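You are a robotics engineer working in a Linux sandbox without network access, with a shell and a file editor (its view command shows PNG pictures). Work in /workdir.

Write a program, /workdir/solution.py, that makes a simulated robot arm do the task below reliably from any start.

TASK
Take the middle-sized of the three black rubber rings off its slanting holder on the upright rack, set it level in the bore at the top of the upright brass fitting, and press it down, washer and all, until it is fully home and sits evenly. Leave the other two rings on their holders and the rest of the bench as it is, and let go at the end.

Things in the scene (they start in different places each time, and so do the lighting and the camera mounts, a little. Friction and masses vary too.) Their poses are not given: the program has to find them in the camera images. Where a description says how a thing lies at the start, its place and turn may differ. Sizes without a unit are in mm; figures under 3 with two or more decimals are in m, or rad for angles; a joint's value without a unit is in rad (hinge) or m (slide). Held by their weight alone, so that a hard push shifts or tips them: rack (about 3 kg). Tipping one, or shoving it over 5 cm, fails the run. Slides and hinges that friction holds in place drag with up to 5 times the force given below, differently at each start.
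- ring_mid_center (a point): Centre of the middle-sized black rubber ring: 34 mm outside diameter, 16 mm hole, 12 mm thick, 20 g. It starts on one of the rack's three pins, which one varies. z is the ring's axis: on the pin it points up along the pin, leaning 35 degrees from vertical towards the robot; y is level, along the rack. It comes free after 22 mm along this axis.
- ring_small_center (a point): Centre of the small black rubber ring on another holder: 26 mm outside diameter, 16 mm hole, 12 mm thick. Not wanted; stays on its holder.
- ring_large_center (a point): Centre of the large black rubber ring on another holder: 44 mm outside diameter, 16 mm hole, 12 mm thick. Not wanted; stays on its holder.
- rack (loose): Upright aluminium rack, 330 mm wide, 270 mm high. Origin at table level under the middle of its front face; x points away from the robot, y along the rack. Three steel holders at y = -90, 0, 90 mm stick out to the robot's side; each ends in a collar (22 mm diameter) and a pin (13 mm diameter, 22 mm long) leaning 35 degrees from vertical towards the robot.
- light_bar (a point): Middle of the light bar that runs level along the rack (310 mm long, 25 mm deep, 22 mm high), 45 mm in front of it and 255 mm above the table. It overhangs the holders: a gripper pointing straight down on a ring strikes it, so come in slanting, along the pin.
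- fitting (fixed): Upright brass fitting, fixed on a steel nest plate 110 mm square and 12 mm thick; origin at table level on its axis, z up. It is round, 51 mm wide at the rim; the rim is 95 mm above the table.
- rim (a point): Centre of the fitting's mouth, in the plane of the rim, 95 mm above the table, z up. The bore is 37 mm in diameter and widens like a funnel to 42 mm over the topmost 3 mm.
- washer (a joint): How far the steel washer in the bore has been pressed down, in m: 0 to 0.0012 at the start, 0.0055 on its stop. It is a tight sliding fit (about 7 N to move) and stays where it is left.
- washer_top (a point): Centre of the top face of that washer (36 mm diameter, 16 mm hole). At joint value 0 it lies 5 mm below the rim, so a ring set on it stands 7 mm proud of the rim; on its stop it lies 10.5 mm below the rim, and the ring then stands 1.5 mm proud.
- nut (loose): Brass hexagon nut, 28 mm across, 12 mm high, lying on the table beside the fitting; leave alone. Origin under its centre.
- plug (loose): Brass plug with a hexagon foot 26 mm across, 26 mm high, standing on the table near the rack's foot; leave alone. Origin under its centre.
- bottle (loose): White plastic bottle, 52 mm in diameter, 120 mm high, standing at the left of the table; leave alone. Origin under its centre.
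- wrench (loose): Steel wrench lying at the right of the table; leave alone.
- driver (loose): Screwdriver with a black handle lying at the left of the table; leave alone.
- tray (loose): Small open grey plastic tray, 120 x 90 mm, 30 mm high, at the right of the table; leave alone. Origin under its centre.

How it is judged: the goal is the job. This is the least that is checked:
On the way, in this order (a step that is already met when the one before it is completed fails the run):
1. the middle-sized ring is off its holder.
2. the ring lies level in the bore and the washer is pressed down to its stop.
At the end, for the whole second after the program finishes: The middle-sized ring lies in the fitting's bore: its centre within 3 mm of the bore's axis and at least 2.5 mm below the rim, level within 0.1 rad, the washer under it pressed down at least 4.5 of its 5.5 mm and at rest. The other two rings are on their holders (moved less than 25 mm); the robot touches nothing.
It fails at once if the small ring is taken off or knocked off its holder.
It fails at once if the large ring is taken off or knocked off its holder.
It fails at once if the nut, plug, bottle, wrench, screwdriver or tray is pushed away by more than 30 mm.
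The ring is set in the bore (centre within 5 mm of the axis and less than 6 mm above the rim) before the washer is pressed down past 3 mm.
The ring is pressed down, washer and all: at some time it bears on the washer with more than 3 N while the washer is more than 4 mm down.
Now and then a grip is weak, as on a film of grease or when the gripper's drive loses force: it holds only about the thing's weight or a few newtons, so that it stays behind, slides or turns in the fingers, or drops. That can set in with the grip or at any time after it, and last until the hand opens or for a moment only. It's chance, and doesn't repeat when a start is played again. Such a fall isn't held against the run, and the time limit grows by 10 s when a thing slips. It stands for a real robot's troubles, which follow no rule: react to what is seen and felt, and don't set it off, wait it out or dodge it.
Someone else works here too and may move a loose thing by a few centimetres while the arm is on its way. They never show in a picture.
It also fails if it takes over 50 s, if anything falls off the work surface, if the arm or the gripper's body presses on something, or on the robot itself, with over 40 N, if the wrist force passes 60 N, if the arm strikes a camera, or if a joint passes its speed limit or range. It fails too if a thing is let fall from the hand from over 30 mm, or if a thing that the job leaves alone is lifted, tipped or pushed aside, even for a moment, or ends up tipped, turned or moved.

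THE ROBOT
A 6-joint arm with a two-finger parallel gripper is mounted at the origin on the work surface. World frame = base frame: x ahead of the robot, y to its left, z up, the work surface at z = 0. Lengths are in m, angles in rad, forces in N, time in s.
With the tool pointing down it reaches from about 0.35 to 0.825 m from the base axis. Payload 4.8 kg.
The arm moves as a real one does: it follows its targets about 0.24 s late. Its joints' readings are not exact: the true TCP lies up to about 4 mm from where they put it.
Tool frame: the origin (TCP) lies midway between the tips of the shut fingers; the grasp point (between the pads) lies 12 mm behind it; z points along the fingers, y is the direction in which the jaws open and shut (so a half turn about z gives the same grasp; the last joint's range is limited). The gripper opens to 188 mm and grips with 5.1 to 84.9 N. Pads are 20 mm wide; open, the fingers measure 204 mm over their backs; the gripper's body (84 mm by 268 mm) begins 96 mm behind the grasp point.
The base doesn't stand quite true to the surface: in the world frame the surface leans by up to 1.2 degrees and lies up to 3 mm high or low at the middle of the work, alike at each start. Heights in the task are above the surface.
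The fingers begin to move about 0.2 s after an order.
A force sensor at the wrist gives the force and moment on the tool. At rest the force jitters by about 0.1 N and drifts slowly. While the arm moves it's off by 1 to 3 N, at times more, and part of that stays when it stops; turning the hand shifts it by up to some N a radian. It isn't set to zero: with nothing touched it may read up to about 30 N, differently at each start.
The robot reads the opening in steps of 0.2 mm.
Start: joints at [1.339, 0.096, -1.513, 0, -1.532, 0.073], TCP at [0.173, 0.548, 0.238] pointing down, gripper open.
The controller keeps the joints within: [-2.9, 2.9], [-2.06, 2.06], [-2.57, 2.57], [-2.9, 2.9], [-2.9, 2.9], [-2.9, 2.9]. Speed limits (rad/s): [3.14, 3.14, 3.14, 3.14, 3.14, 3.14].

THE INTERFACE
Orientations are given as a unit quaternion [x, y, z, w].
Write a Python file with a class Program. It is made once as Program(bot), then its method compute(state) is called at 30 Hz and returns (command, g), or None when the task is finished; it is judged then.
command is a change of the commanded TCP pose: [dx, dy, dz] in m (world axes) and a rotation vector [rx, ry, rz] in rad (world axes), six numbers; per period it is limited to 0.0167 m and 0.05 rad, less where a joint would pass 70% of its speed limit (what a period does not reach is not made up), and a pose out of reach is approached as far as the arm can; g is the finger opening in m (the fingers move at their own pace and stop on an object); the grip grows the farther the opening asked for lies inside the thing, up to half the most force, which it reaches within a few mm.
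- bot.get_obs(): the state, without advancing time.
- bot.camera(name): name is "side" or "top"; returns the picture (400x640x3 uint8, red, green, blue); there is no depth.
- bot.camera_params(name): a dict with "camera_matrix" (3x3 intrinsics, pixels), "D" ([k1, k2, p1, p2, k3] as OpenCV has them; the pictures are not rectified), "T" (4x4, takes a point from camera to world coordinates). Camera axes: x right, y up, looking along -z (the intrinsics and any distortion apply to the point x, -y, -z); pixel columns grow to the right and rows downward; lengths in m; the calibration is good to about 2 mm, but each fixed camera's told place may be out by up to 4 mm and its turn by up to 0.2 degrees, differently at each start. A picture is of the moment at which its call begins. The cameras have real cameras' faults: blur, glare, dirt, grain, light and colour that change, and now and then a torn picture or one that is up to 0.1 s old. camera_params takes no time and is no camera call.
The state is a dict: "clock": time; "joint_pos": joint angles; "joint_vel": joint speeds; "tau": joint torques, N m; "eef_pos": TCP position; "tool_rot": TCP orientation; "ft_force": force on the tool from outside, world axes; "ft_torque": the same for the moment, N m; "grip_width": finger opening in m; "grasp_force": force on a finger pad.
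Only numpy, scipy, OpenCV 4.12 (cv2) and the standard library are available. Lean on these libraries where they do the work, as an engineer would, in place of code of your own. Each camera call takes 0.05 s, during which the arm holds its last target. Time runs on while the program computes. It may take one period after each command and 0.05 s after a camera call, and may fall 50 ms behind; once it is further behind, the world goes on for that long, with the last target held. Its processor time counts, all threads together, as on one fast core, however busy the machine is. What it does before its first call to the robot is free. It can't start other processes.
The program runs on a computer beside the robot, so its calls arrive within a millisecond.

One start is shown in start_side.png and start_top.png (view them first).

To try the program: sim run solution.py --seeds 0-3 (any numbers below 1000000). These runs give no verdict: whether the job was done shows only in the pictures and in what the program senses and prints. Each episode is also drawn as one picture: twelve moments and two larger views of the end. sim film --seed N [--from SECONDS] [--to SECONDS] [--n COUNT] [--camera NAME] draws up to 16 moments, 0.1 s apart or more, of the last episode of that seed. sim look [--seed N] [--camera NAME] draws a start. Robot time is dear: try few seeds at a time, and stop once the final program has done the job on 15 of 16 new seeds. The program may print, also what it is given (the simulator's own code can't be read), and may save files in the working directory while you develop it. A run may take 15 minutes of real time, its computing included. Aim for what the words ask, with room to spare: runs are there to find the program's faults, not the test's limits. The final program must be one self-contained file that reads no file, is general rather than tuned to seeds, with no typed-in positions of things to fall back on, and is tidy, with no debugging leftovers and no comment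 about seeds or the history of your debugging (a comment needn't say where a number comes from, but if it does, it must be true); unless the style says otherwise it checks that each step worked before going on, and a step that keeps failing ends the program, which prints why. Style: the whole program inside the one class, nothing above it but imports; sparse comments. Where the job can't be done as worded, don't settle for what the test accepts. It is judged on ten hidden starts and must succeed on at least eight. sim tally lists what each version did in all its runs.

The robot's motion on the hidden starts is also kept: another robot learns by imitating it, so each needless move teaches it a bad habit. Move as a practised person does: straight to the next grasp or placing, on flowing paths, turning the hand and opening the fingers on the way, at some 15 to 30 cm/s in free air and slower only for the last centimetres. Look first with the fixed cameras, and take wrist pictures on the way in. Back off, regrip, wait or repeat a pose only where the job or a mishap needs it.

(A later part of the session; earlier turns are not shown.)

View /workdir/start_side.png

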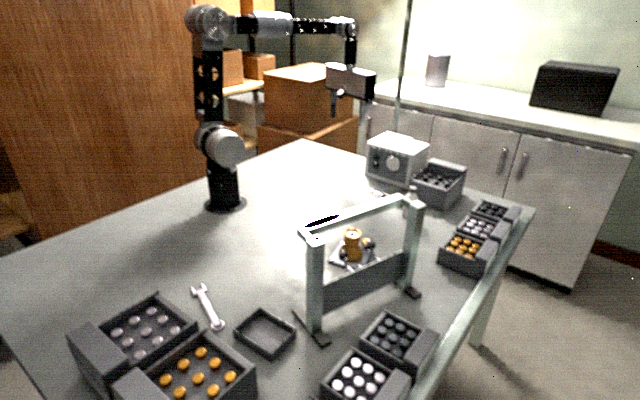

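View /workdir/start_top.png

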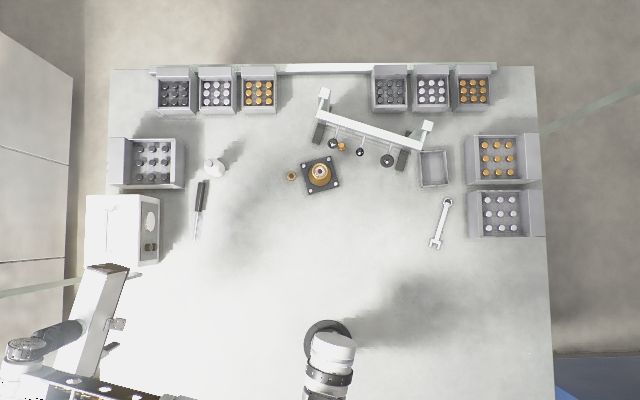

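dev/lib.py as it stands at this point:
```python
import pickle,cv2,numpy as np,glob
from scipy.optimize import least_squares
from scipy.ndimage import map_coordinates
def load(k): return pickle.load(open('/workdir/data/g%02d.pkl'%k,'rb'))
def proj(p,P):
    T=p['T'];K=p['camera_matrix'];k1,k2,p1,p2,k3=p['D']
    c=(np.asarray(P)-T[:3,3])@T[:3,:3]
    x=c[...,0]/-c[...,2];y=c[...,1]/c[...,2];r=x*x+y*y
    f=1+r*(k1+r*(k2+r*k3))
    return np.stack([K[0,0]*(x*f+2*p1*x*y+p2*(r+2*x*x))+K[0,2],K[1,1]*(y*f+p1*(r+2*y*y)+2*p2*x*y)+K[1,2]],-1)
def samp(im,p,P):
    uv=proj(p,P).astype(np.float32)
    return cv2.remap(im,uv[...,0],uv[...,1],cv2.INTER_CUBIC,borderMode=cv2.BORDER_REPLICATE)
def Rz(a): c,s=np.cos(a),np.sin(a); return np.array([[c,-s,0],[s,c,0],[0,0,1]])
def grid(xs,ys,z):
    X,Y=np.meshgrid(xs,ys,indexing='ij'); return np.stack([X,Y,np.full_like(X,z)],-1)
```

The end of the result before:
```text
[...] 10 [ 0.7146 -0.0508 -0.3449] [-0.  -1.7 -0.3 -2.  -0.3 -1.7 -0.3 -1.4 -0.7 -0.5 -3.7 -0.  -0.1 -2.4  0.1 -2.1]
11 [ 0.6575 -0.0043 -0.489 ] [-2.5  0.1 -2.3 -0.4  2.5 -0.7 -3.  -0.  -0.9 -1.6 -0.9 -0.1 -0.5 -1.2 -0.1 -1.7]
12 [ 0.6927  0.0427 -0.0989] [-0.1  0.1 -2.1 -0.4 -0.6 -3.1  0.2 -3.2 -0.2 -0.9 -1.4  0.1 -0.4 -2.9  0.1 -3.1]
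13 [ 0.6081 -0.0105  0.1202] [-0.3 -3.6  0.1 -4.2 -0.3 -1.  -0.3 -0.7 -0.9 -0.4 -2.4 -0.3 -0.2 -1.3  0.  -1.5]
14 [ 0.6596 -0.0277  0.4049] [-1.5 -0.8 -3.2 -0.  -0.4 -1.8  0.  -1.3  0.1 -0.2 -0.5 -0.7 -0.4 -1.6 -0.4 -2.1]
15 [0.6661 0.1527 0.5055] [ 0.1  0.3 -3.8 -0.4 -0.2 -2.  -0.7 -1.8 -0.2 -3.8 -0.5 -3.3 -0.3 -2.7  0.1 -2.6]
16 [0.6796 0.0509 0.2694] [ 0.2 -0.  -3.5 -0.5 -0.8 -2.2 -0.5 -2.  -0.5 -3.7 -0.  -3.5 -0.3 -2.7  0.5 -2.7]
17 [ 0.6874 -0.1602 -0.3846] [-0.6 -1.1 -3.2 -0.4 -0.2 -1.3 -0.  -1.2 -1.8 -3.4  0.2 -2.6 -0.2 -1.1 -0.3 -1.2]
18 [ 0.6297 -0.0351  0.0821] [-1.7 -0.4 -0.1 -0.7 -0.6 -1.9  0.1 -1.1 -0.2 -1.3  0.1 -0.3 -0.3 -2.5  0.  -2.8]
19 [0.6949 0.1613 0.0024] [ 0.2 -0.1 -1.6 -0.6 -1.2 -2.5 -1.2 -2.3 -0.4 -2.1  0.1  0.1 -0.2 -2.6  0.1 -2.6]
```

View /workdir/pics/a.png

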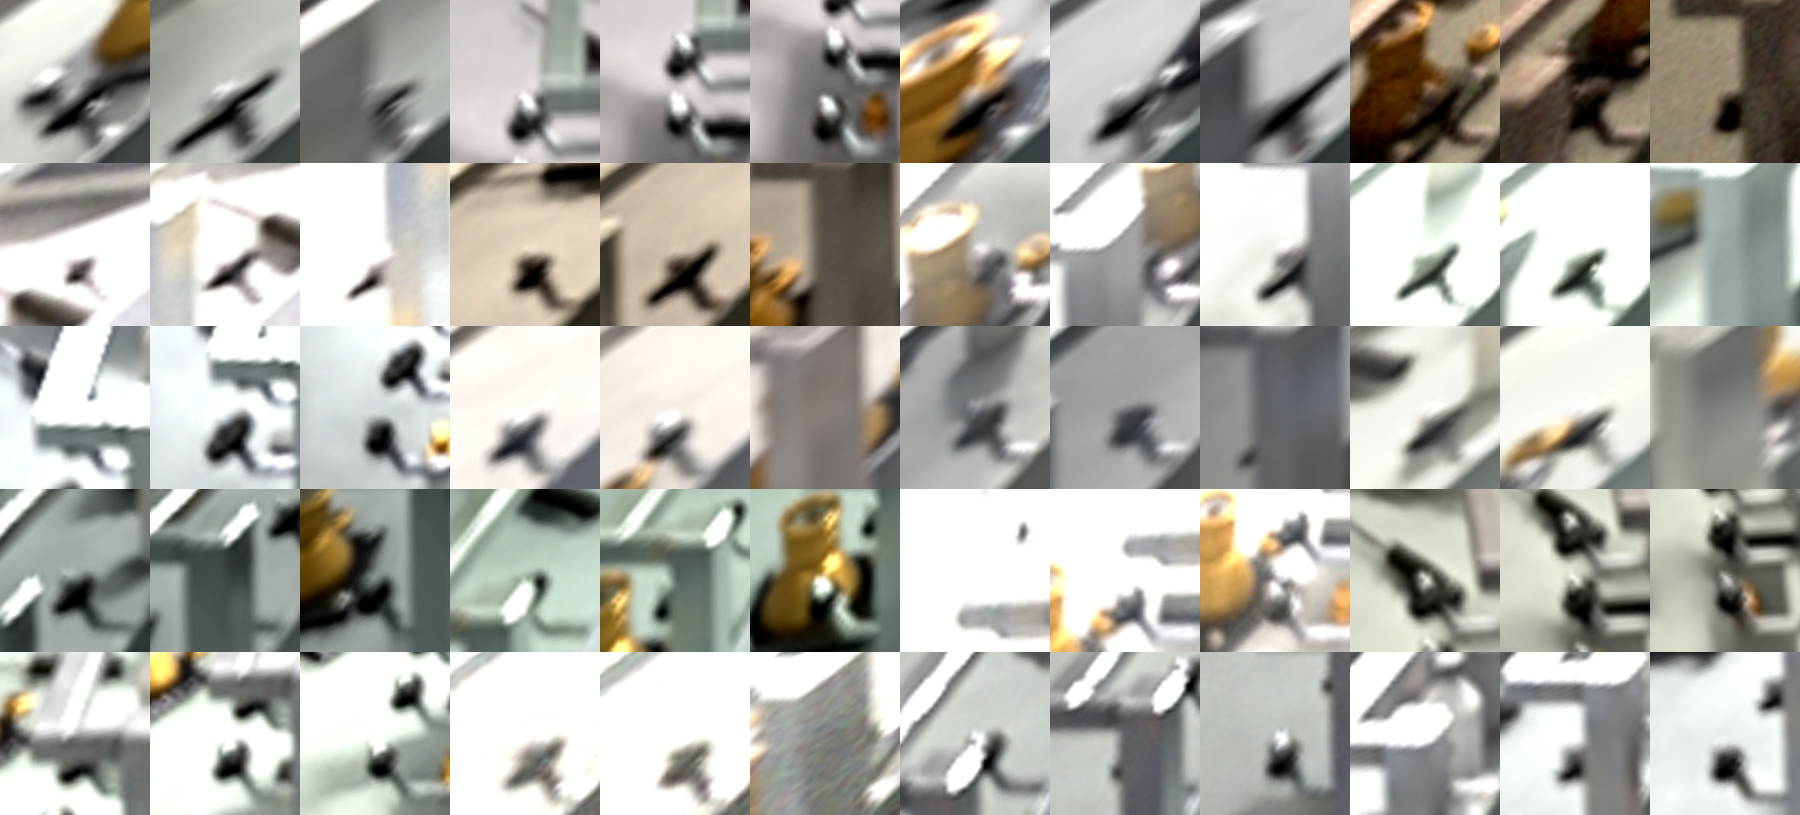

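```bash
cd /workdir; cat > dev/a3.py <<'E'
from lib import *
np.set_printoptions(precision=4,suppress=True,linewidth=150)
poses=np.load('data/poses2.npy');out=[];out2=[];F=[]
for k in range(20):
    d=load(k);p=d['top_p'];im=np.mean(d['top'],0).astype(np.float32);q=poses[k]
    G=grid(np.arange(.25,.75,.002),np.arange(-.35,.35,.002),.095)
    r=samp(im,p,G);ch=(r[...,0]-r[...,2])/(r.sum(2)+30)
    rr=np.hypot(*np.mgrid[-30:31,-30:31])*2
    ker=((rr>19)&(rr<27))/((rr>19)&(rr<27)).sum()-.5*(rr<16)/(rr<16).sum()-.5*((rr>46)&(rr<58))/((rr>46)&(rr<58)).sum()
    sc=cv2.filter2D(ch,-1,ker);i,j=np.unravel_index(sc.argmax(),sc.shape);c=G[i,j];s=sc[i,j];sc[max(0,i-20):i+20,max(0,j-20):j+20]=0
    print(k,c,round(s,3),round(sc.max(),3),Rz(-q[2])@(c-[q[0],q[1],0]));F.append(c)
    out.append(samp(im,p,grid(np.arange(.045,-.045,-.0003),np.arange(.045,-.045,-.0003),0)+c)[:,:,::-1])
    out2.append(np.hstack([samp(im,p,(grid(np.arange(.03,-.03,-.0005),np.arange(.03,-.03,-.0005),0)+[-.08,y,.112])@Rz(q[2]).T+[q[0],q[1],0])[:,:,::-1] for y in(.09,0,-.09)]))
np.save('data/fit.npy',F)
cv2.imwrite('pics/a.png',np.vstack([np.hstack(out[i:i+5]) for i in range(0,20,5)]))
cv2.imwrite('pics/b.png',np.vstack([np.hstack(out2[i:i+4]) for i in range(0,20,4)]))
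E
python3 dev/a3.py
```

View /workdir/pics/a.png

View /workdir/pics/b.png

```text
0 [0.516 0.194 0.095] 0.077 0.038 [-0.2355  0.2549  0.095 ]
1 [ 0.504 -0.082  0.095] 0.143 0.04 [-0.1687 -0.1118  0.095 ]
2 [0.544 0.124 0.095] 0.161 0.056 [-0.2015  0.1411  0.095 ]
3 [0.53  0.128 0.095] 0.154 0.041 [-0.1966  0.2039  0.095 ]
4 [ 0.442 -0.154  0.095] 0.141 0.032 [-0.0585 -0.3134  0.095 ]
5 [ 0.418 -0.06   0.095] 0.159 0.051 [-0.1996 -0.0708  0.095 ]
6 [0.528 0.078 0.095] 0.148 0.042 [-0.1672  0.1585  0.095 ]
7 [0.448 0.104 0.095] 0.15 0.03 [-0.2945  0.0675  0.095 ]
8 [ 0.452 -0.08   0.095] 0.169 0.034 [-0.2497 -0.082   0.095 ]
9 [ 0.426 -0.068  0.095] 0.15 0.042 [-0.1698 -0.0295  0.095 ]
10 [ 0.378 -0.182  0.095] 0.169 0.049 [-0.2724 -0.2372  0.095 ]
11 [0.456 0.09  0.095] 0.098 0.023 [-0.2222 -0.0114  0.095 ]
12 [0.46  0.11  0.095] 0.135 0.04 [-0.2382  0.044   0.095 ]
13 [0.454 0.    0.095] 0.167 0.053 [-0.1517  0.0289  0.095 ]
14 [ 0.488 -0.036  0.095] 0.157 0.044 [-0.161  0.06   0.095]
15 [ 0.464 -0.184  0.095] 0.149 0.028 [-0.3399 -0.1967  0.095 ]
16 [0.368 0.276 0.095] 0.145 0.036 [-0.2405  0.2999  0.095 ]
17 [ 0.488 -0.138  0.095] 0.157 0.047 [-0.1931 -0.0542  0.095 ]
18 [ 0.364 -0.27   0.095] 0.143 0.039 [-0.2841 -0.2123  0.095 ]
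19 [ 0.54  -0.04   0.095] 0.151 0.032 [-0.1554 -0.2009  0.095 ]
[ WARN:0@2.760] global loadsave.cpp:1063 imwrite_ Unsupported depth image for selected encoder is fallbacked to CV_8U.
```

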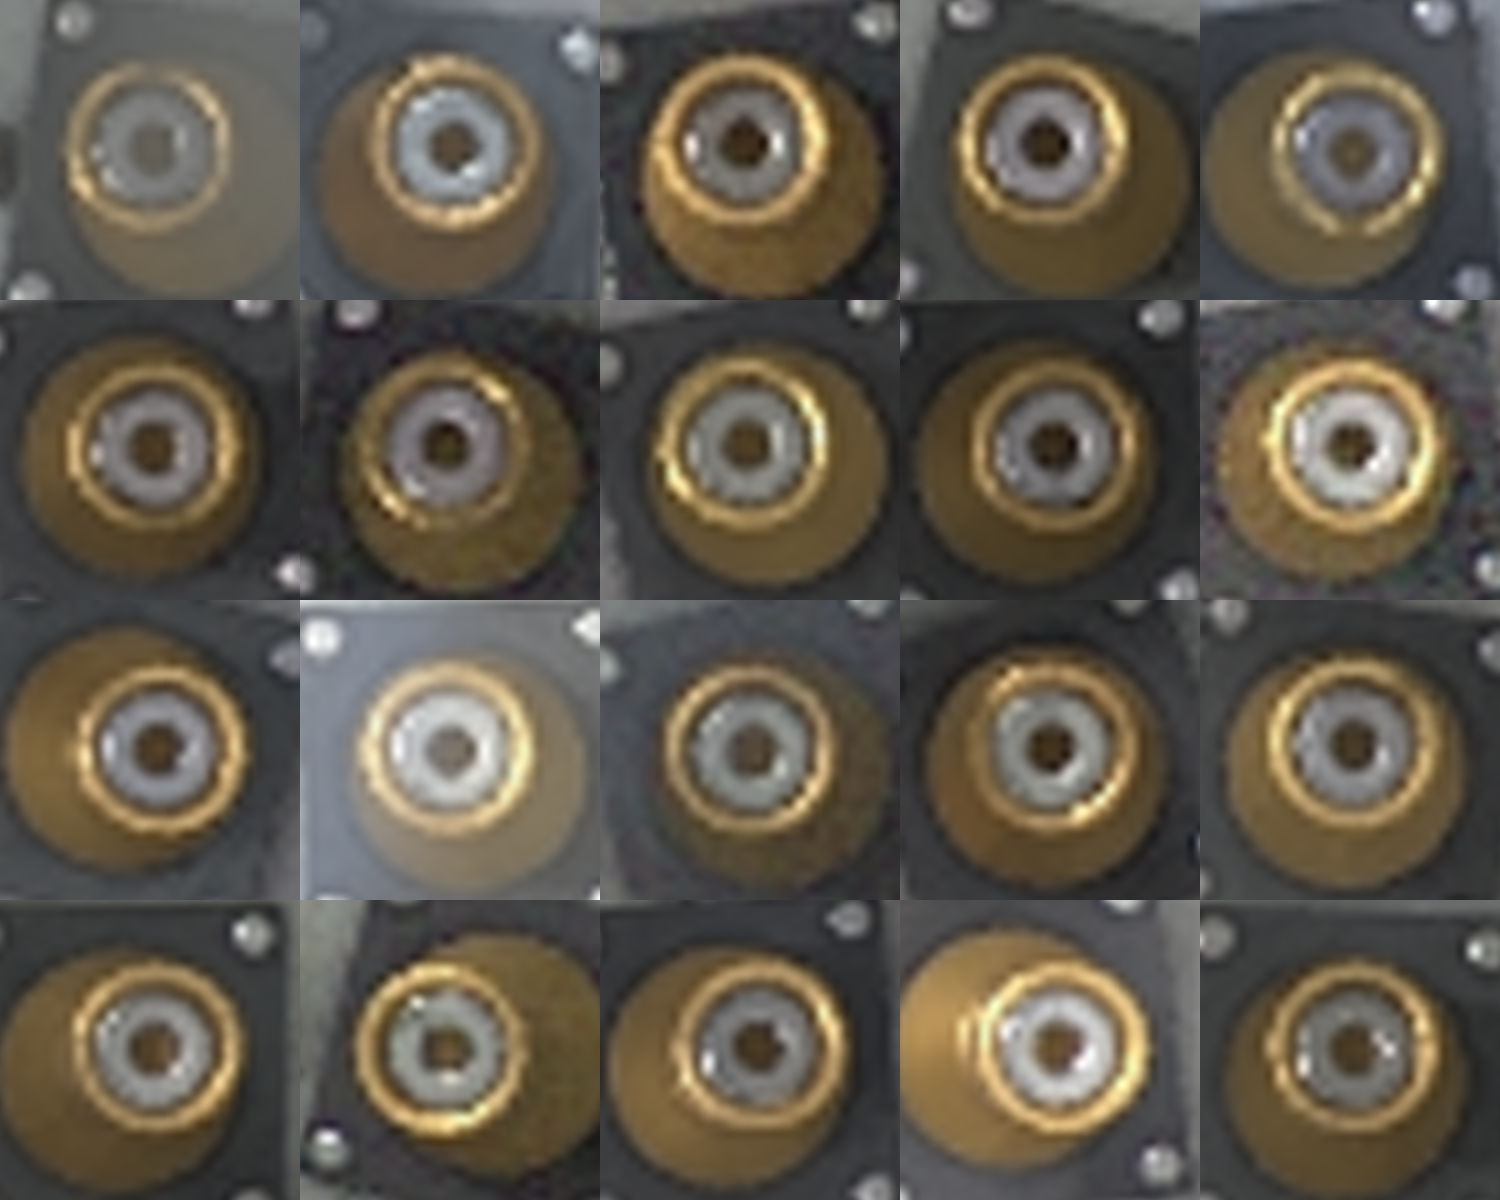

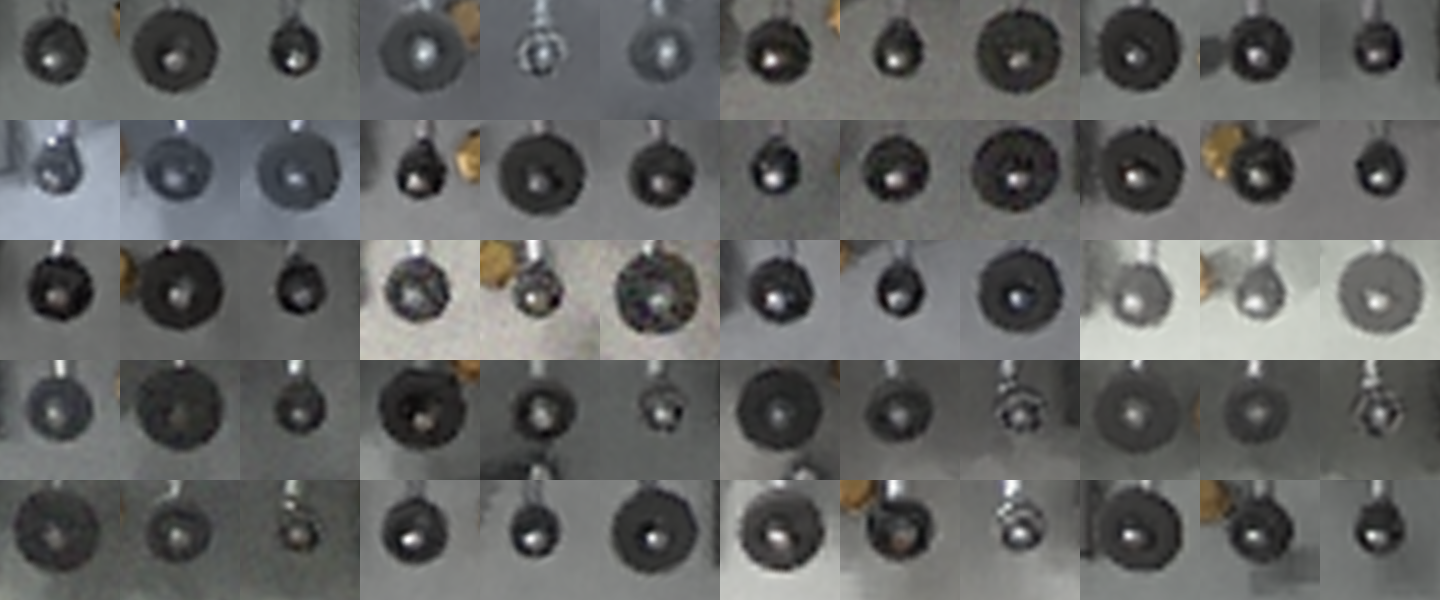

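```bash
cd /workdir; cat > dev/ex1.py <<'E'
import numpy as np, pickle
from scipy.spatial.transform import Rotation as Rot
class Program:
    def __init__(s,bot):
        s.bot=bot; s.gen=None; s.log=[]; s.pics=[]; s.g=.188; s.tag=''
    def compute(s,st):
        s.st=st
        if s.gen is None:
            s.p=st['eef_pos'].copy(); s.R=Rot.from_quat(st['tool_rot']); s.gen=s.run()
        try: p,R=next(s.gen)
        except StopIteration:
            pickle.dump((s.log,s.pics),open('/workdir/data/ex1.pkl','wb')); return None
        c=np.r_[p-s.p,(R*s.R.inv()).as_rotvec()]; s.p,s.R=p,R
        s.log.append(dict(st,cmd=p,cmdR=R.as_quat(),tag=s.tag,g=s.g))
        return c,s.g
    def move(s,p,R,v=.25):
        p0,R0=s.p.copy(),s.R; rv=(R*R0.inv()).as_rotvec(); p=np.array(p)
        n=int(30*max(1.5*np.linalg.norm(p-p0)/v/1.2,1.5*np.linalg.norm(rv)/1.0,.3))
        for i in range(1,n+1):
            u=i/n;u=u*u*(3-2*u); yield p0+u*(p-p0),Rot.from_rotvec(u*rv)*R0
    def wait(s,t):
        for i in range(int(t*30)): yield s.p,s.R
    def snap(s,tag):
        s.pics.append(dict(tag=tag,st=s.bot.get_obs(),**{n:s.bot.camera(n) for n in('top','side')},**{n+'_p':s.bot.camera_params(n) for n in('top','side')}))
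    def ori(s,yaw,t): return Rot.from_euler('z',yaw)*Rot.from_euler('y',-t)*Rot.from_euler('x',np.pi)
    def touch(s,tag,lim=12):
        yield from s.wait(.5); s.tag=tag
        f0=s.st['ft_force']
        for i in range(120):
            if s.st['ft_force'][2]-f0[2]>lim/4: break
            yield s.p-[0,0,.0003],s.R
        yield from s.wait(.5); print(tag,s.st['eef_pos'],s.p,s.st['ft_force']-f0); s.tag=''
    def run(s):
        s.snap('start')
        yaw=-.4498; o=np.array([.6173,-.1379,0]); Rk=Rot.from_euler('z',yaw)
        ring=o+Rk.apply([-.076,.09,.112]); R=s.ori(yaw,np.radians(35)); ax=R.apply([0,0,1])
        s.g=.06
        yield from s.move(ring-ax*.15,R); yield from s.wait(.5); s.snap('far')
        yield from s.move(ring-ax*.05,R); yield from s.wait(.5); s.snap('pre')
        print(s.p,s.st['eef_pos'],s.st['joint_pos'])
        yield from s.move(ring,R,.1); yield from s.wait(.5); s.snap('at')
        yield from s.move(ring-ax*.07,R); s.g=0.
        D=s.ori(0,0)
        for x,y in[(.43,.03),(.36,-.2),(.36,.2)]:
            yield from s.move([x,y,.14],D)
            yield from s.move([x,y,.016],D); yield from s.touch('t'); s.snap('table'); yield from s.move([x,y,.14],D)
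        yield from s.move([.516+.023,.194,.14],D);yield from s.move([.516+.023,.194,.11],D); yield from s.touch('rim'); s.snap('rim')
        yield from s.move([.516+.023,.194,.15],D);yield from s.move([.66,.18,.15],D)
        yield from s.move([.66,.18,.025],D); yield from s.touch('t'); s.snap('table'); yield from s.move([.66,.18,.1],D)
E
sim run dev/ex1.py --seeds 0; ls pics
```

```text
seed 0: ran (34.7 s)
  peaks (forces smoothed over 0.04 s; joint_speed as a share of its limit): {'wrist_N': 15.15, 'joint_speed': 0.36}
  printed:
    [ 0.56216384 -0.01133911  0.1529576 ] [ 0.56207251 -0.01200868  0.15808277] [ 0.30627387 -0.36847017 -2.26297264 -0.55463678 -0.85672564  1.04040286]
    t [0.42976198 0.02890266 0.00414709] [ 0.43    0.03   -0.0014] [-0.46262678  1.06558875 13.79497132]
    t [ 0.3597845  -0.20095473  0.00146189] [ 0.36   -0.2    -0.0041] [-0.070119    0.46975341 13.50042234]
    t [0.35970996 0.19898854 0.00492299] [ 0.36    0.2    -0.0008] [-1.12656299  0.7701335  15.24238756]
    rim [0.53883743 0.19270244 0.10153103] [0.539  0.194  0.0959] [0.28855067 0.77060946 8.81549813]
    t [0.65973424 0.1789264  0.00854092] [0.66   0.18   0.0028] [-0.45313836 -0.11055448  8.73627724]
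seed 0 drawn, picture: /workdir/pics/film_21_0.png
1 run
a.png
b.png
c0.png
c1.png
film_21_0.png
look_1.png
m_side.png
m_top.png
```

```bash
cd /workdir; cat > dev/v1.py <<'E'
from lib import *
import matplotlib; matplotlib.use('Agg'); import matplotlib.pyplot as plt
log,pics=pickle.load(open('data/ex1.pkl','rb'))
t=np.array([l['clock'] for l in log]);A=lambda k:np.array([l[k] for l in log])
f,a=plt.subplots(4,figsize=(18,12))
a[0].plot(t,(A('eef_pos')-A('cmd'))*1e3);a[0].set_ylim(-10,10);a[1].plot(t,A('ft_force')-A('ft_force')[0]);a[2].plot(t,A('ft_torque')-A('ft_torque')[0]);a[3].plot(t,A('grip_width'));a[3].plot(t,A('g'))
plt.savefig('pics/p.png')
E
python3 dev/v1.py
cat > dev/v2.py <<'E'
from lib import *
log,pics=pickle.load(open('data/ex1.pkl','rb'))
rows=[]
for P in [pics[i] for i in (1,2,3,7)]:
    r=[]
    for n in('top','side'):
        u,v=proj(P[n+'_p'],P['st']['eef_pos']);h=70
        M=np.array([[4,0,-4*(u-110)],[0,4,-4*(v-(35 if n=='top' else 85))]])
        im=cv2.warpAffine(P[n][:,:,::-1],M,(880,480),flags=cv2.INTER_CUBIC);cv2.circle(im,(440,140 if n=='top' else 340),3,(0,0,255));r.append(im)
    rows.append(np.hstack(r))
cv2.imwrite('pics/a.png',np.vstack(rows))
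E
python3 dev/v2.py
```

View /workdir/pics/a.png

View /workdir/pics/film_21_0.png

```text
Traceback (most recent call last):
  File "/workdir/dev/v1.py", line 2, in <module>
    import matplotlib; matplotlib.use('Agg'); import matplotlib.pyplot as plt
    ^^^^^^^^^^^^^^^^^
ModuleNotFoundError: No module named 'matplotlib'
```

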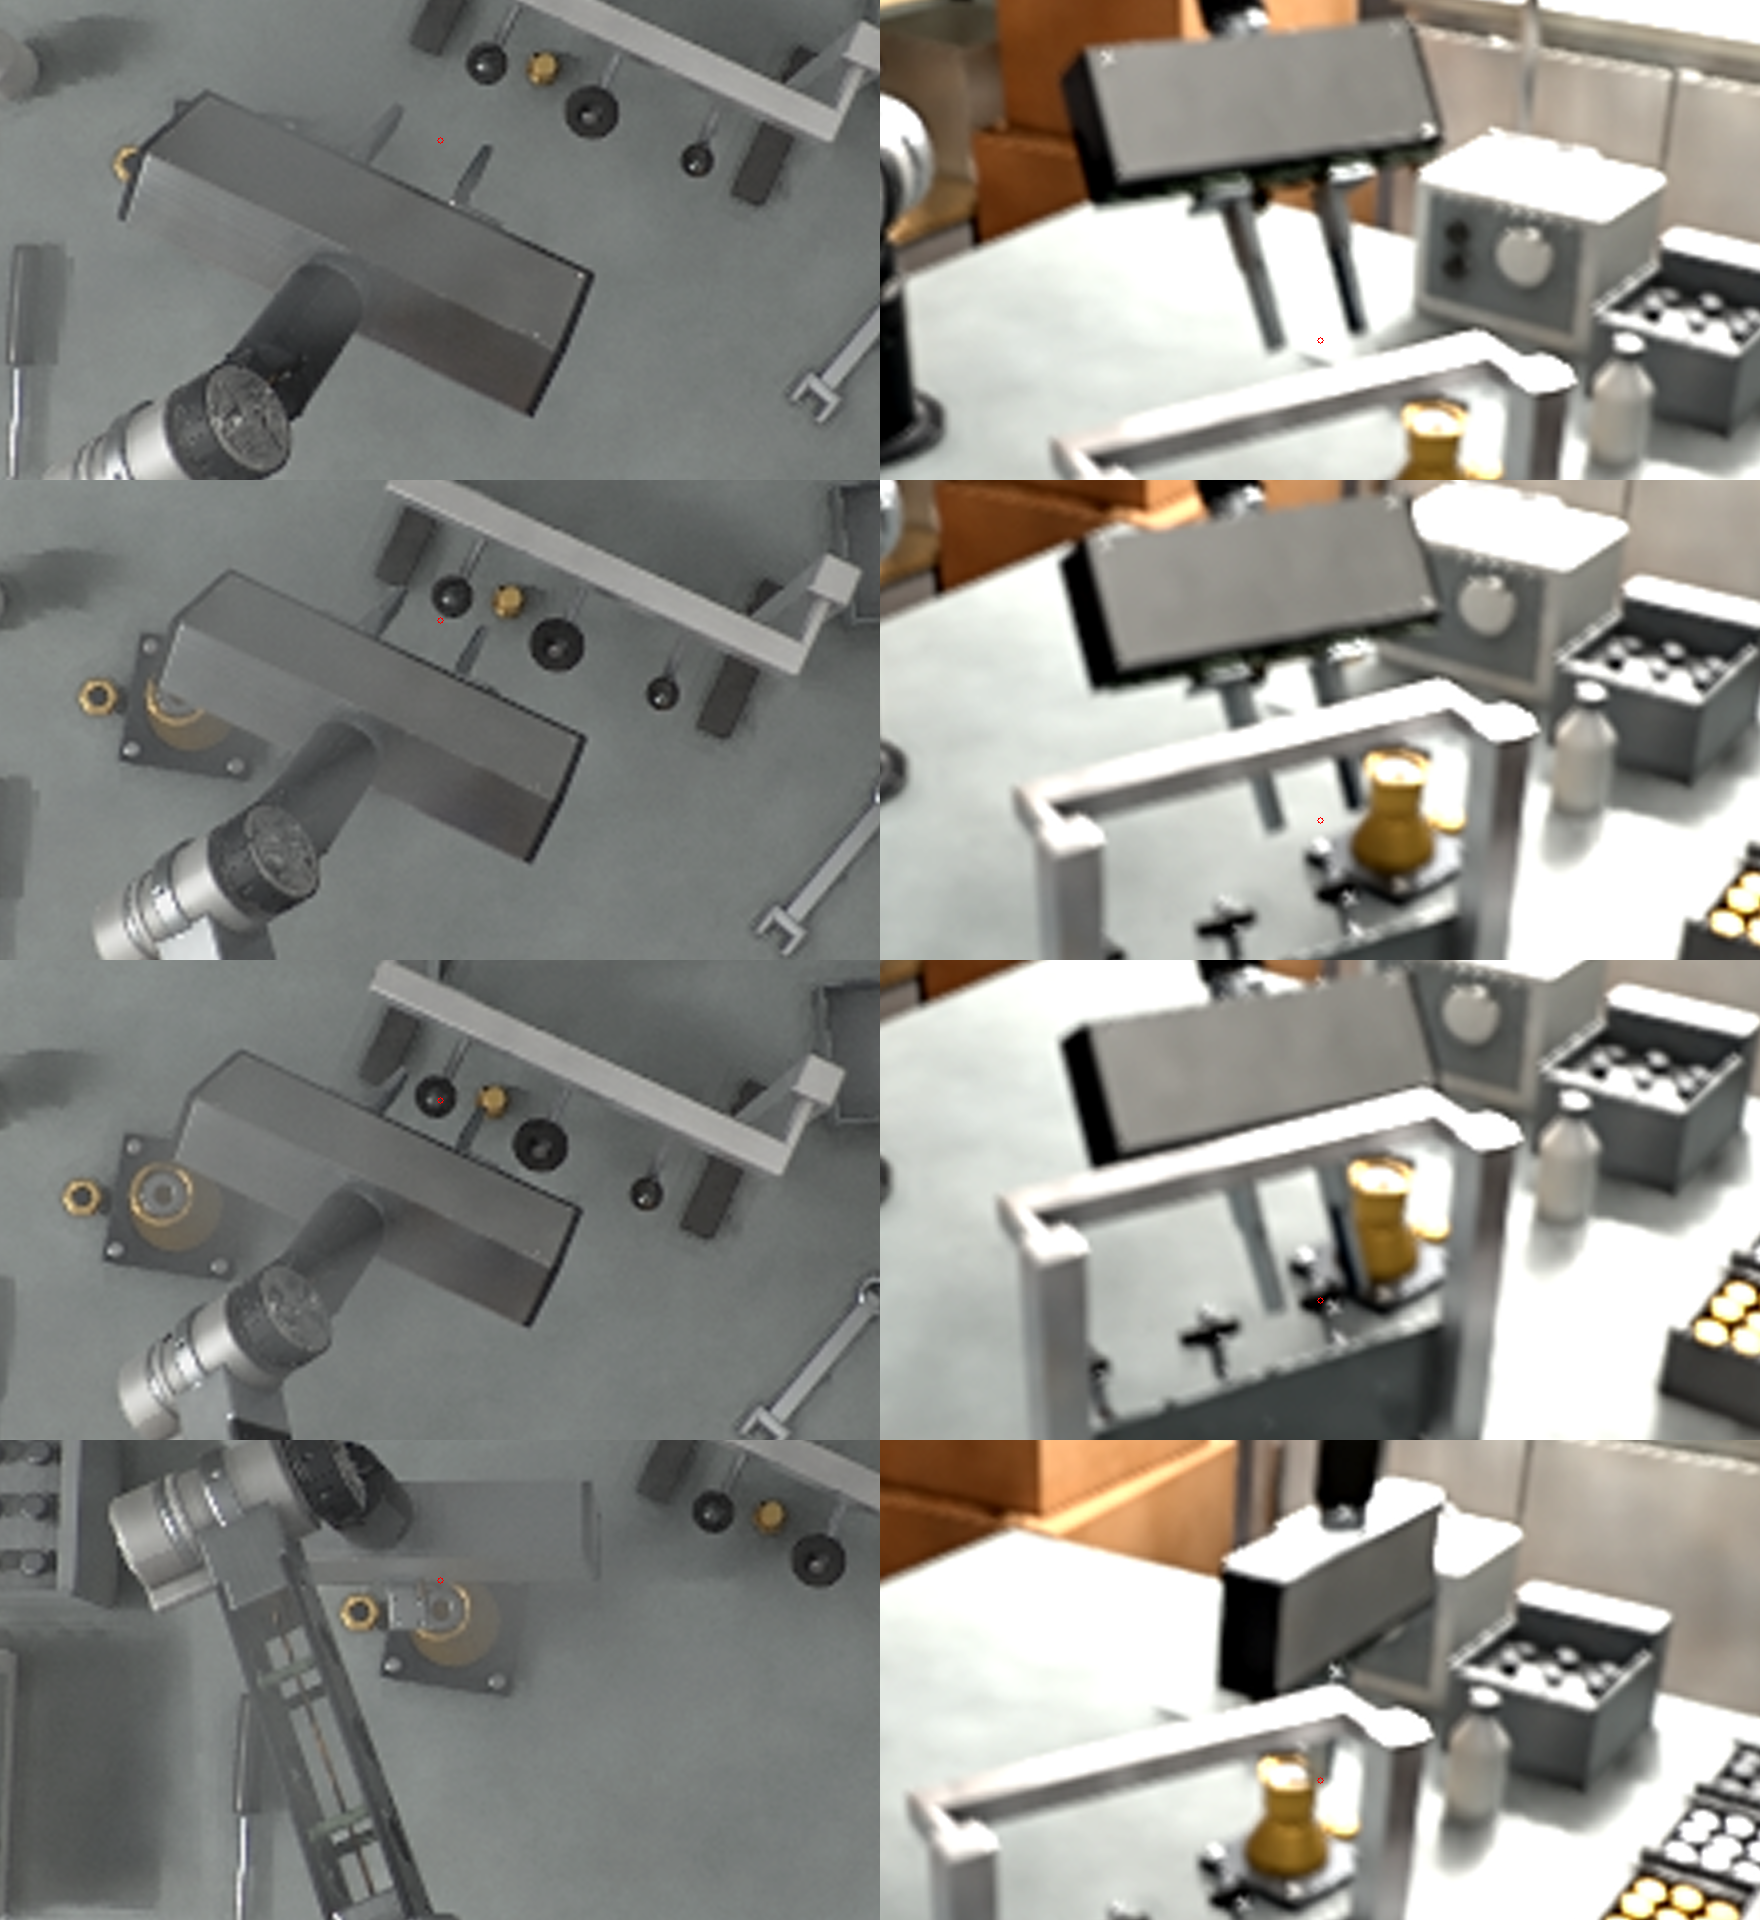

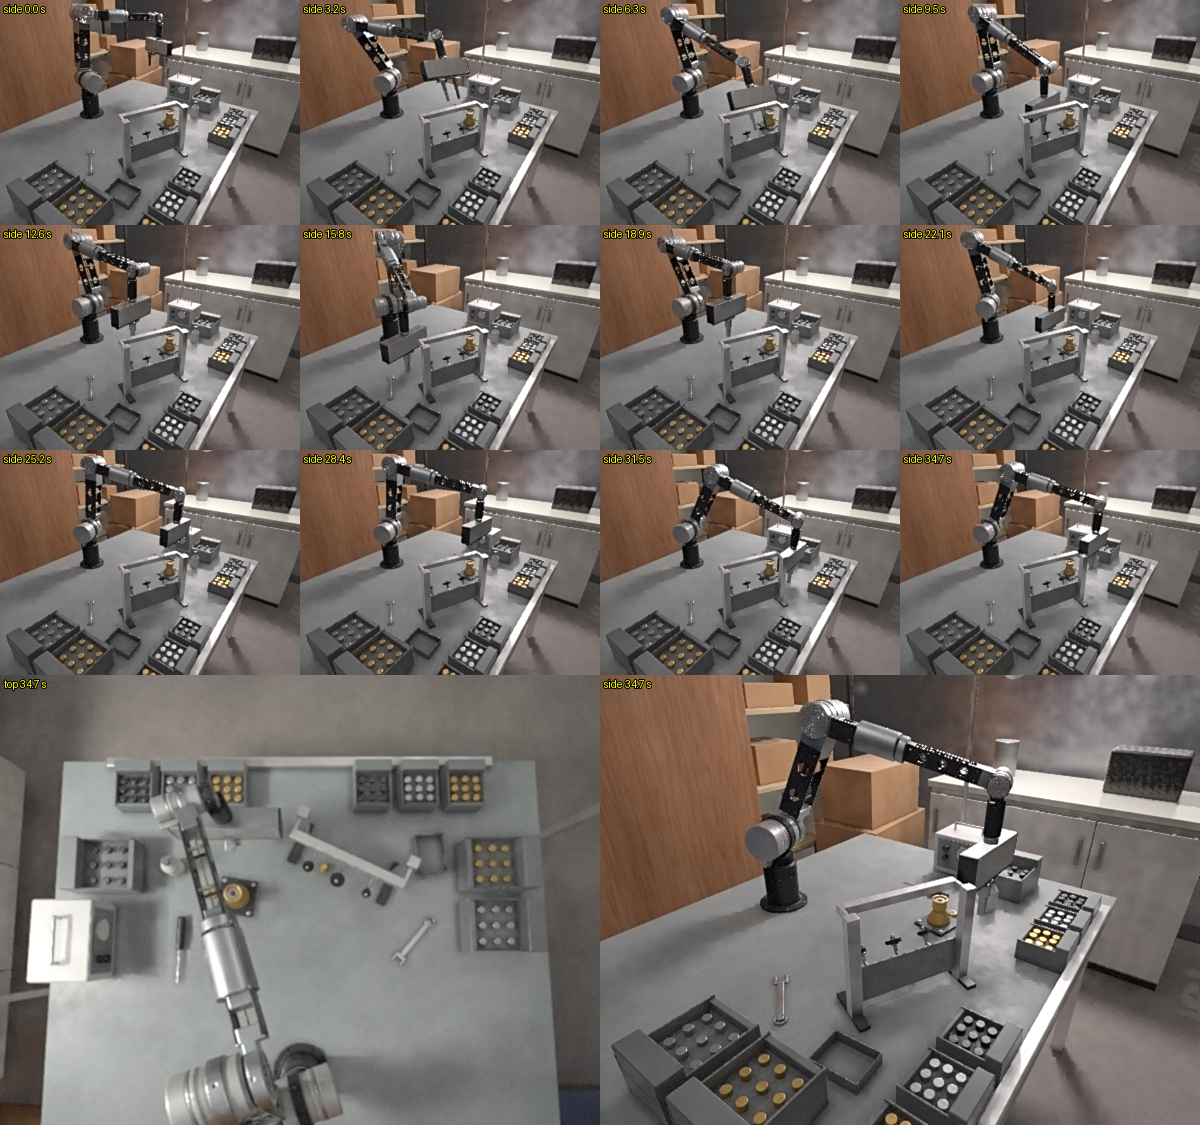

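```bash
cd /workdir; cat >> dev/lib.py <<'E'
def plot(fn,t,series,W=1700,H=260):
    out=[]
    for name,Y,*lim in series:
        Y=np.asarray(Y,float).reshape(len(t),-1);im=np.full((H,W,3),255,np.uint8)
        lo,hi=lim[0] if lim else (Y.min(),Y.max()+1e-9)
        fx=lambda x:(x-t[0])/(t[-1]-t[0])*(W-70)+60; fy=lambda y:H-15-(np.clip(y,lo,hi)-lo)/(hi-lo)*(H-30)
        for v in np.linspace(lo,hi,5): cv2.line(im,(60,int(fy(v))),(W,int(fy(v))),(220,)*3);cv2.putText(im,'%.3g'%v,(2,int(fy(v))),0,.45,(0,0,0))
        for v in np.arange(np.ceil(t[0]),t[-1]): cv2.line(im,(int(fx(v)),0),(int(fx(v)),H),(220,)*3);cv2.putText(im,'%d'%v,(int(fx(v)),H-2),0,.4,(0,0,0))
        for j in range(Y.shape[1]): cv2.polylines(im,[np.c_[fx(t),fy(Y[:,j])].astype(np.int32)],False,[(0,0,255),(0,160,0),(255,0,0),(0,0,0)][j%4])
        cv2.putText(im,name,(70,14),0,.5,(0,0,0));out.append(im)
    cv2.imwrite(fn,np.vstack(out))
E
cat > dev/v1.py <<'E'
from lib import *
from scipy.spatial.transform import Rotation as Rot
log,pics=pickle.load(open('data/ex1.pkl','rb'))
t=np.array([l['clock'] for l in log]);A=lambda k:np.array([l[k] for l in log])
plot('pics/p.png',t,[('err',(A('eef_pos')-A('cmd'))*1e3,(-10,10)),('rot',(Rot.from_quat(A('tool_rot'))*Rot.from_quat(A('cmdR')).inv()).as_rotvec(),(-.02,.02)),('f',A('ft_force')-A('ft_force')[0],(-8,16)),('m',A('ft_torque')-A('ft_torque')[0]),('g',np.c_[A('grip_width'),A('g')])])
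np.set_printoptions(precision=4,suppress=True,linewidth=150)
for l in log[:3]+[l for l in log if l['tag']=='t'][35:80]: print(round(l['clock'],2),l['cmd'],l['eef_pos'],l['ft_force']-log[0]['ft_force'],l['ft_torque'])
E
python3 dev/v1.py
```

View /workdir/pics/p.png

```text
0.0 [0.1729 0.5494 0.2353] [0.1728 0.5496 0.2353] [0. 0. 0.] [ 0.4117 -0.5079 -0.1758]
0.13 [0.1732 0.5488 0.2353] [0.1728 0.5496 0.2354] [-0.1849 -0.2135  0.1392] [ 0.4188 -0.5052 -0.1708]
0.17 [0.1738 0.548  0.2353] [0.1728 0.5496 0.2354] [0.1322 0.0446 0.0763] [ 0.4127 -0.5023 -0.1824]
9.87 [0.43   0.03   0.0052] [0.4298 0.0289 0.0107] [ 0.9624 -1.3332 -0.1408] [ 0.2497 -0.2624 -0.0565]
9.9 [0.43   0.03   0.0049] [0.4298 0.0289 0.0104] [ 0.8157 -1.0493  0.006 ] [ 0.2603 -0.2594 -0.0456]
9.93 [0.43   0.03   0.0046] [0.4298 0.0289 0.0101] [ 0.7235 -1.1229  0.0409] [ 0.2512 -0.2528 -0.043 ]
9.97 [0.43   0.03   0.0043] [0.4298 0.0289 0.0098] [ 0.5397 -1.385  -0.1997] [ 0.25   -0.2508 -0.0461]
10.0 [0.43  0.03  0.004] [0.4298 0.0289 0.0095] [ 1.0899 -1.2781  0.0498] [ 0.259  -0.2589 -0.05  ]
10.03 [0.43   0.03   0.0037] [0.4298 0.0289 0.0092] [ 1.068  -0.9464 -0.2626] [ 0.2627 -0.2551 -0.0322]
10.07 [0.43   0.03   0.0034] [0.4298 0.0289 0.0089] [ 1.0045 -1.2327  0.0929] [ 0.2492 -0.2516 -0.0495]
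10.1 [0.43   0.03   0.0031] [0.4298 0.0289 0.0086] [ 1.0953 -1.2275  0.2883] [ 0.2716 -0.257  -0.0448]
10.13 [0.43   0.03   0.0028] [0.4298 0.0289 0.0083] [ 1.3835 -1.1189 -0.1949] [ 0.2628 -0.2617 -0.0477]
10.17 [0.43   0.03   0.0025] [0.4298 0.0289 0.008 ] [ 0.8212 -0.7928  0.1587] [ 0.2656 -0.2622 -0.0491]
10.2 [0.43   0.03   0.0022] [0.4298 0.0289 0.0077] [ 1.0085 -1.0994 -0.0027] [ 0.2552 -0.2594 -0.0443]
10.23 [0.43   0.03   0.0019] [0.4298 0.0289 0.0074] [ 0.8546 -1.0433  0.0777] [ 0.247  -0.2604 -0.0465]
10.27 [0.43   0.03   0.0016] [0.4298 0.0289 0.0071] [ 0.9322 -1.084  -0.1786] [ 0.2509 -0.2567 -0.0407]
10.3 [0.43   0.03   0.0013] [0.4298 0.0289 0.0068] [ 1.2061 -1.445   0.277 ] [ 0.2598 -0.2633 -0.0472]
10.33 [0.43  0.03  0.001] [0.4298 0.0289 0.0065] [ 1.315  -1.2007 -0.1516] [ 0.2592 -0.2585 -0.0449]
10.37 [0.43   0.03   0.0007] [0.4298 0.0289 0.0062] [ 0.9016 -1.3816  0.109 ] [ 0.2548 -0.2565 -0.0534]
10.4 [0.43   0.03   0.0004] [0.4298 0.0289 0.0059] [ 0.9307 -0.9821  0.126 ] [ 0.2577 -0.2504 -0.0411]
10.43 [0.43   0.03   0.0001] [0.4298 0.0289 0.0056] [ 1.2631 -1.2245 -0.0107] [ 0.2532 -0.2557 -0.04  ]
10.47 [ 0.43    0.03   -0.0002] [0.4298 0.0289 0.0053] [ 1.4506 -0.748   0.1843] [ 0.2576 -0.2515 -0.043 ]
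10.5 [ 0.43    0.03   -0.0005] [0.4298 0.0289 0.005 ] [ 1.1963 -0.9636  0.3216] [ 0.2579 -0.2657 -0.0482]
10.53 [ 0.43    0.03   -0.0008] [0.4298 0.0289 0.0047] [ 1.2232 -1.0418  0.0409] [ 0.2587 -0.2513 -0.0397]
10.57 [ 0.43    0.03   -0.0011] [0.4298 0.0289 0.0044] [ 0.9299 -1.3264  0.038 ] [ 0.259  -0.2583 -0.0486]
10.6 [ 0.43    0.03   -0.0014] [0.4298 0.0289 0.0043] [ 1.0428 -0.8566  2.9121] [ 0.3207 -0.189  -0.0412]
10.63 [ 0.43    0.03   -0.0014] [0.4298 0.0289 0.0042] [ 0.7145 -0.9727  5.4241] [ 0.3669 -0.1957 -0.048 ]
10.67 [ 0.43    0.03   -0.0014] [0.4298 0.0289 0.0042] [ 0.7783 -0.6621  6.5198] [ 0.4013 -0.2067 -0.0378]
10.7 [ 0.43    0.03   -0.0014] [0.4298 0.0289 0.0042] [ 0.9356 -0.5317  7.5357] [ 0.4357 -0.1814 -0.0442]
10.73 [ 0.43    0.03   -0.0014] [0.4298 0.0289 0.0042] [ 0.5835 -0.5161  8.4932] [ 0.4649 -0.1678 -0.0488]
10.77 [ 0.43    0.03   -0.0014] [0.4298 0.0289 0.0042] [ 0.4211 -0.1884 10.2092] [ 0.4989 -0.1711 -0.0296]
10.8 [ 0.43    0.03   -0.0014] [0.4298 0.0289 0.0042] [ 0.4146 -0.2089 10.9043] [ 0.5181 -0.1649 -0.0373]
10.83 [ 0.43    0.03   -0.0014] [0.4298 0.0289 0.0042] [ 0.3979 -0.2108 11.8611] [ 0.5517 -0.162  -0.0529]
10.87 [ 0.43    0.03   -0.0014] [0.4298 0.0289 0.0042] [ 0.5329 -0.0412 12.4252] [ 0.5638 -0.1709 -0.037 ]
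10.9 [ 0.43    0.03   -0.0014] [0.4298 0.0289 0.0042] [ 0.5606  0.1254 13.0349] [ 0.5756 -0.1653 -0.0497]
10.93 [ 0.43    0.03   -0.0014] [0.4297 0.0289 0.0041] [ 0.5835 -0.1162 13.0268] [ 0.5834 -0.1615 -0.0473]
10.97 [ 0.43    0.03   -0.0014] [0.4297 0.0289 0.0041] [ 0.3433  0.126  13.4464] [ 0.5882 -0.1536 -0.0388]
11.0 [ 0.43    0.03   -0.0014] [0.4298 0.0289 0.0042] [ 0.6985  0.1314 13.2842] [ 0.5827 -0.1562 -0.0453]
11.03 [ 0.43    0.03   -0.0014] [0.4297 0.0289 0.0041] [ 0.3563 -0.0117 13.7145] [ 0.5861 -0.1614 -0.0394]
11.07 [ 0.43    0.03   -0.0014] [0.4298 0.0289 0.0041] [ 0.4807  0.2575 13.7016] [ 0.5863 -0.1658 -0.0395]
11.1 [ 0.43    0.03   -0.0014] [0.4298 0.0289 0.0041] [ 0.4799 -0.1394 13.8893] [ 0.5942 -0.1636 -0.036 ]
14.23 [ 0.36   -0.2     0.0157] [ 0.3602 -0.2018  0.0208] [ 0.8707 -1.1268  0.0718] [ 0.2629 -0.2492 -0.0536]
14.27 [ 0.36   -0.2     0.0154] [ 0.3601 -0.2018  0.0205] [ 0.6318 -1.4694  0.0685] [ 0.2623 -0.242  -0.0389]
14.3 [ 0.36   -0.2     0.0151] [ 0.36   -0.2017  0.0203] [ 1.0821 -0.8811  0.0836] [ 0.2614 -0.2366 -0.0447]
14.33 [ 0.36   -0.2     0.0148] [ 0.36   -0.2017  0.02  ] [ 1.0369 -1.0576  0.124 ] [ 0.2539 -0.2416 -0.0406]
14.37 [ 0.36   -0.2     0.0145] [ 0.3599 -0.2017  0.0198] [ 0.7973 -1.0647  0.16  ] [ 0.2412 -0.2388 -0.0483]
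14.4 [ 0.36   -0.2     0.0142] [ 0.3599 -0.2017  0.0196] [ 1.2985 -1.4178 -0.1032] [ 0.2543 -0.253  -0.0474]
14.43 [ 0.36   -0.2     0.0139] [ 0.3598 -0.2017  0.0193] [ 1.0825 -1.4651 -0.4343] [ 0.2475 -0.2568 -0.0417]
```

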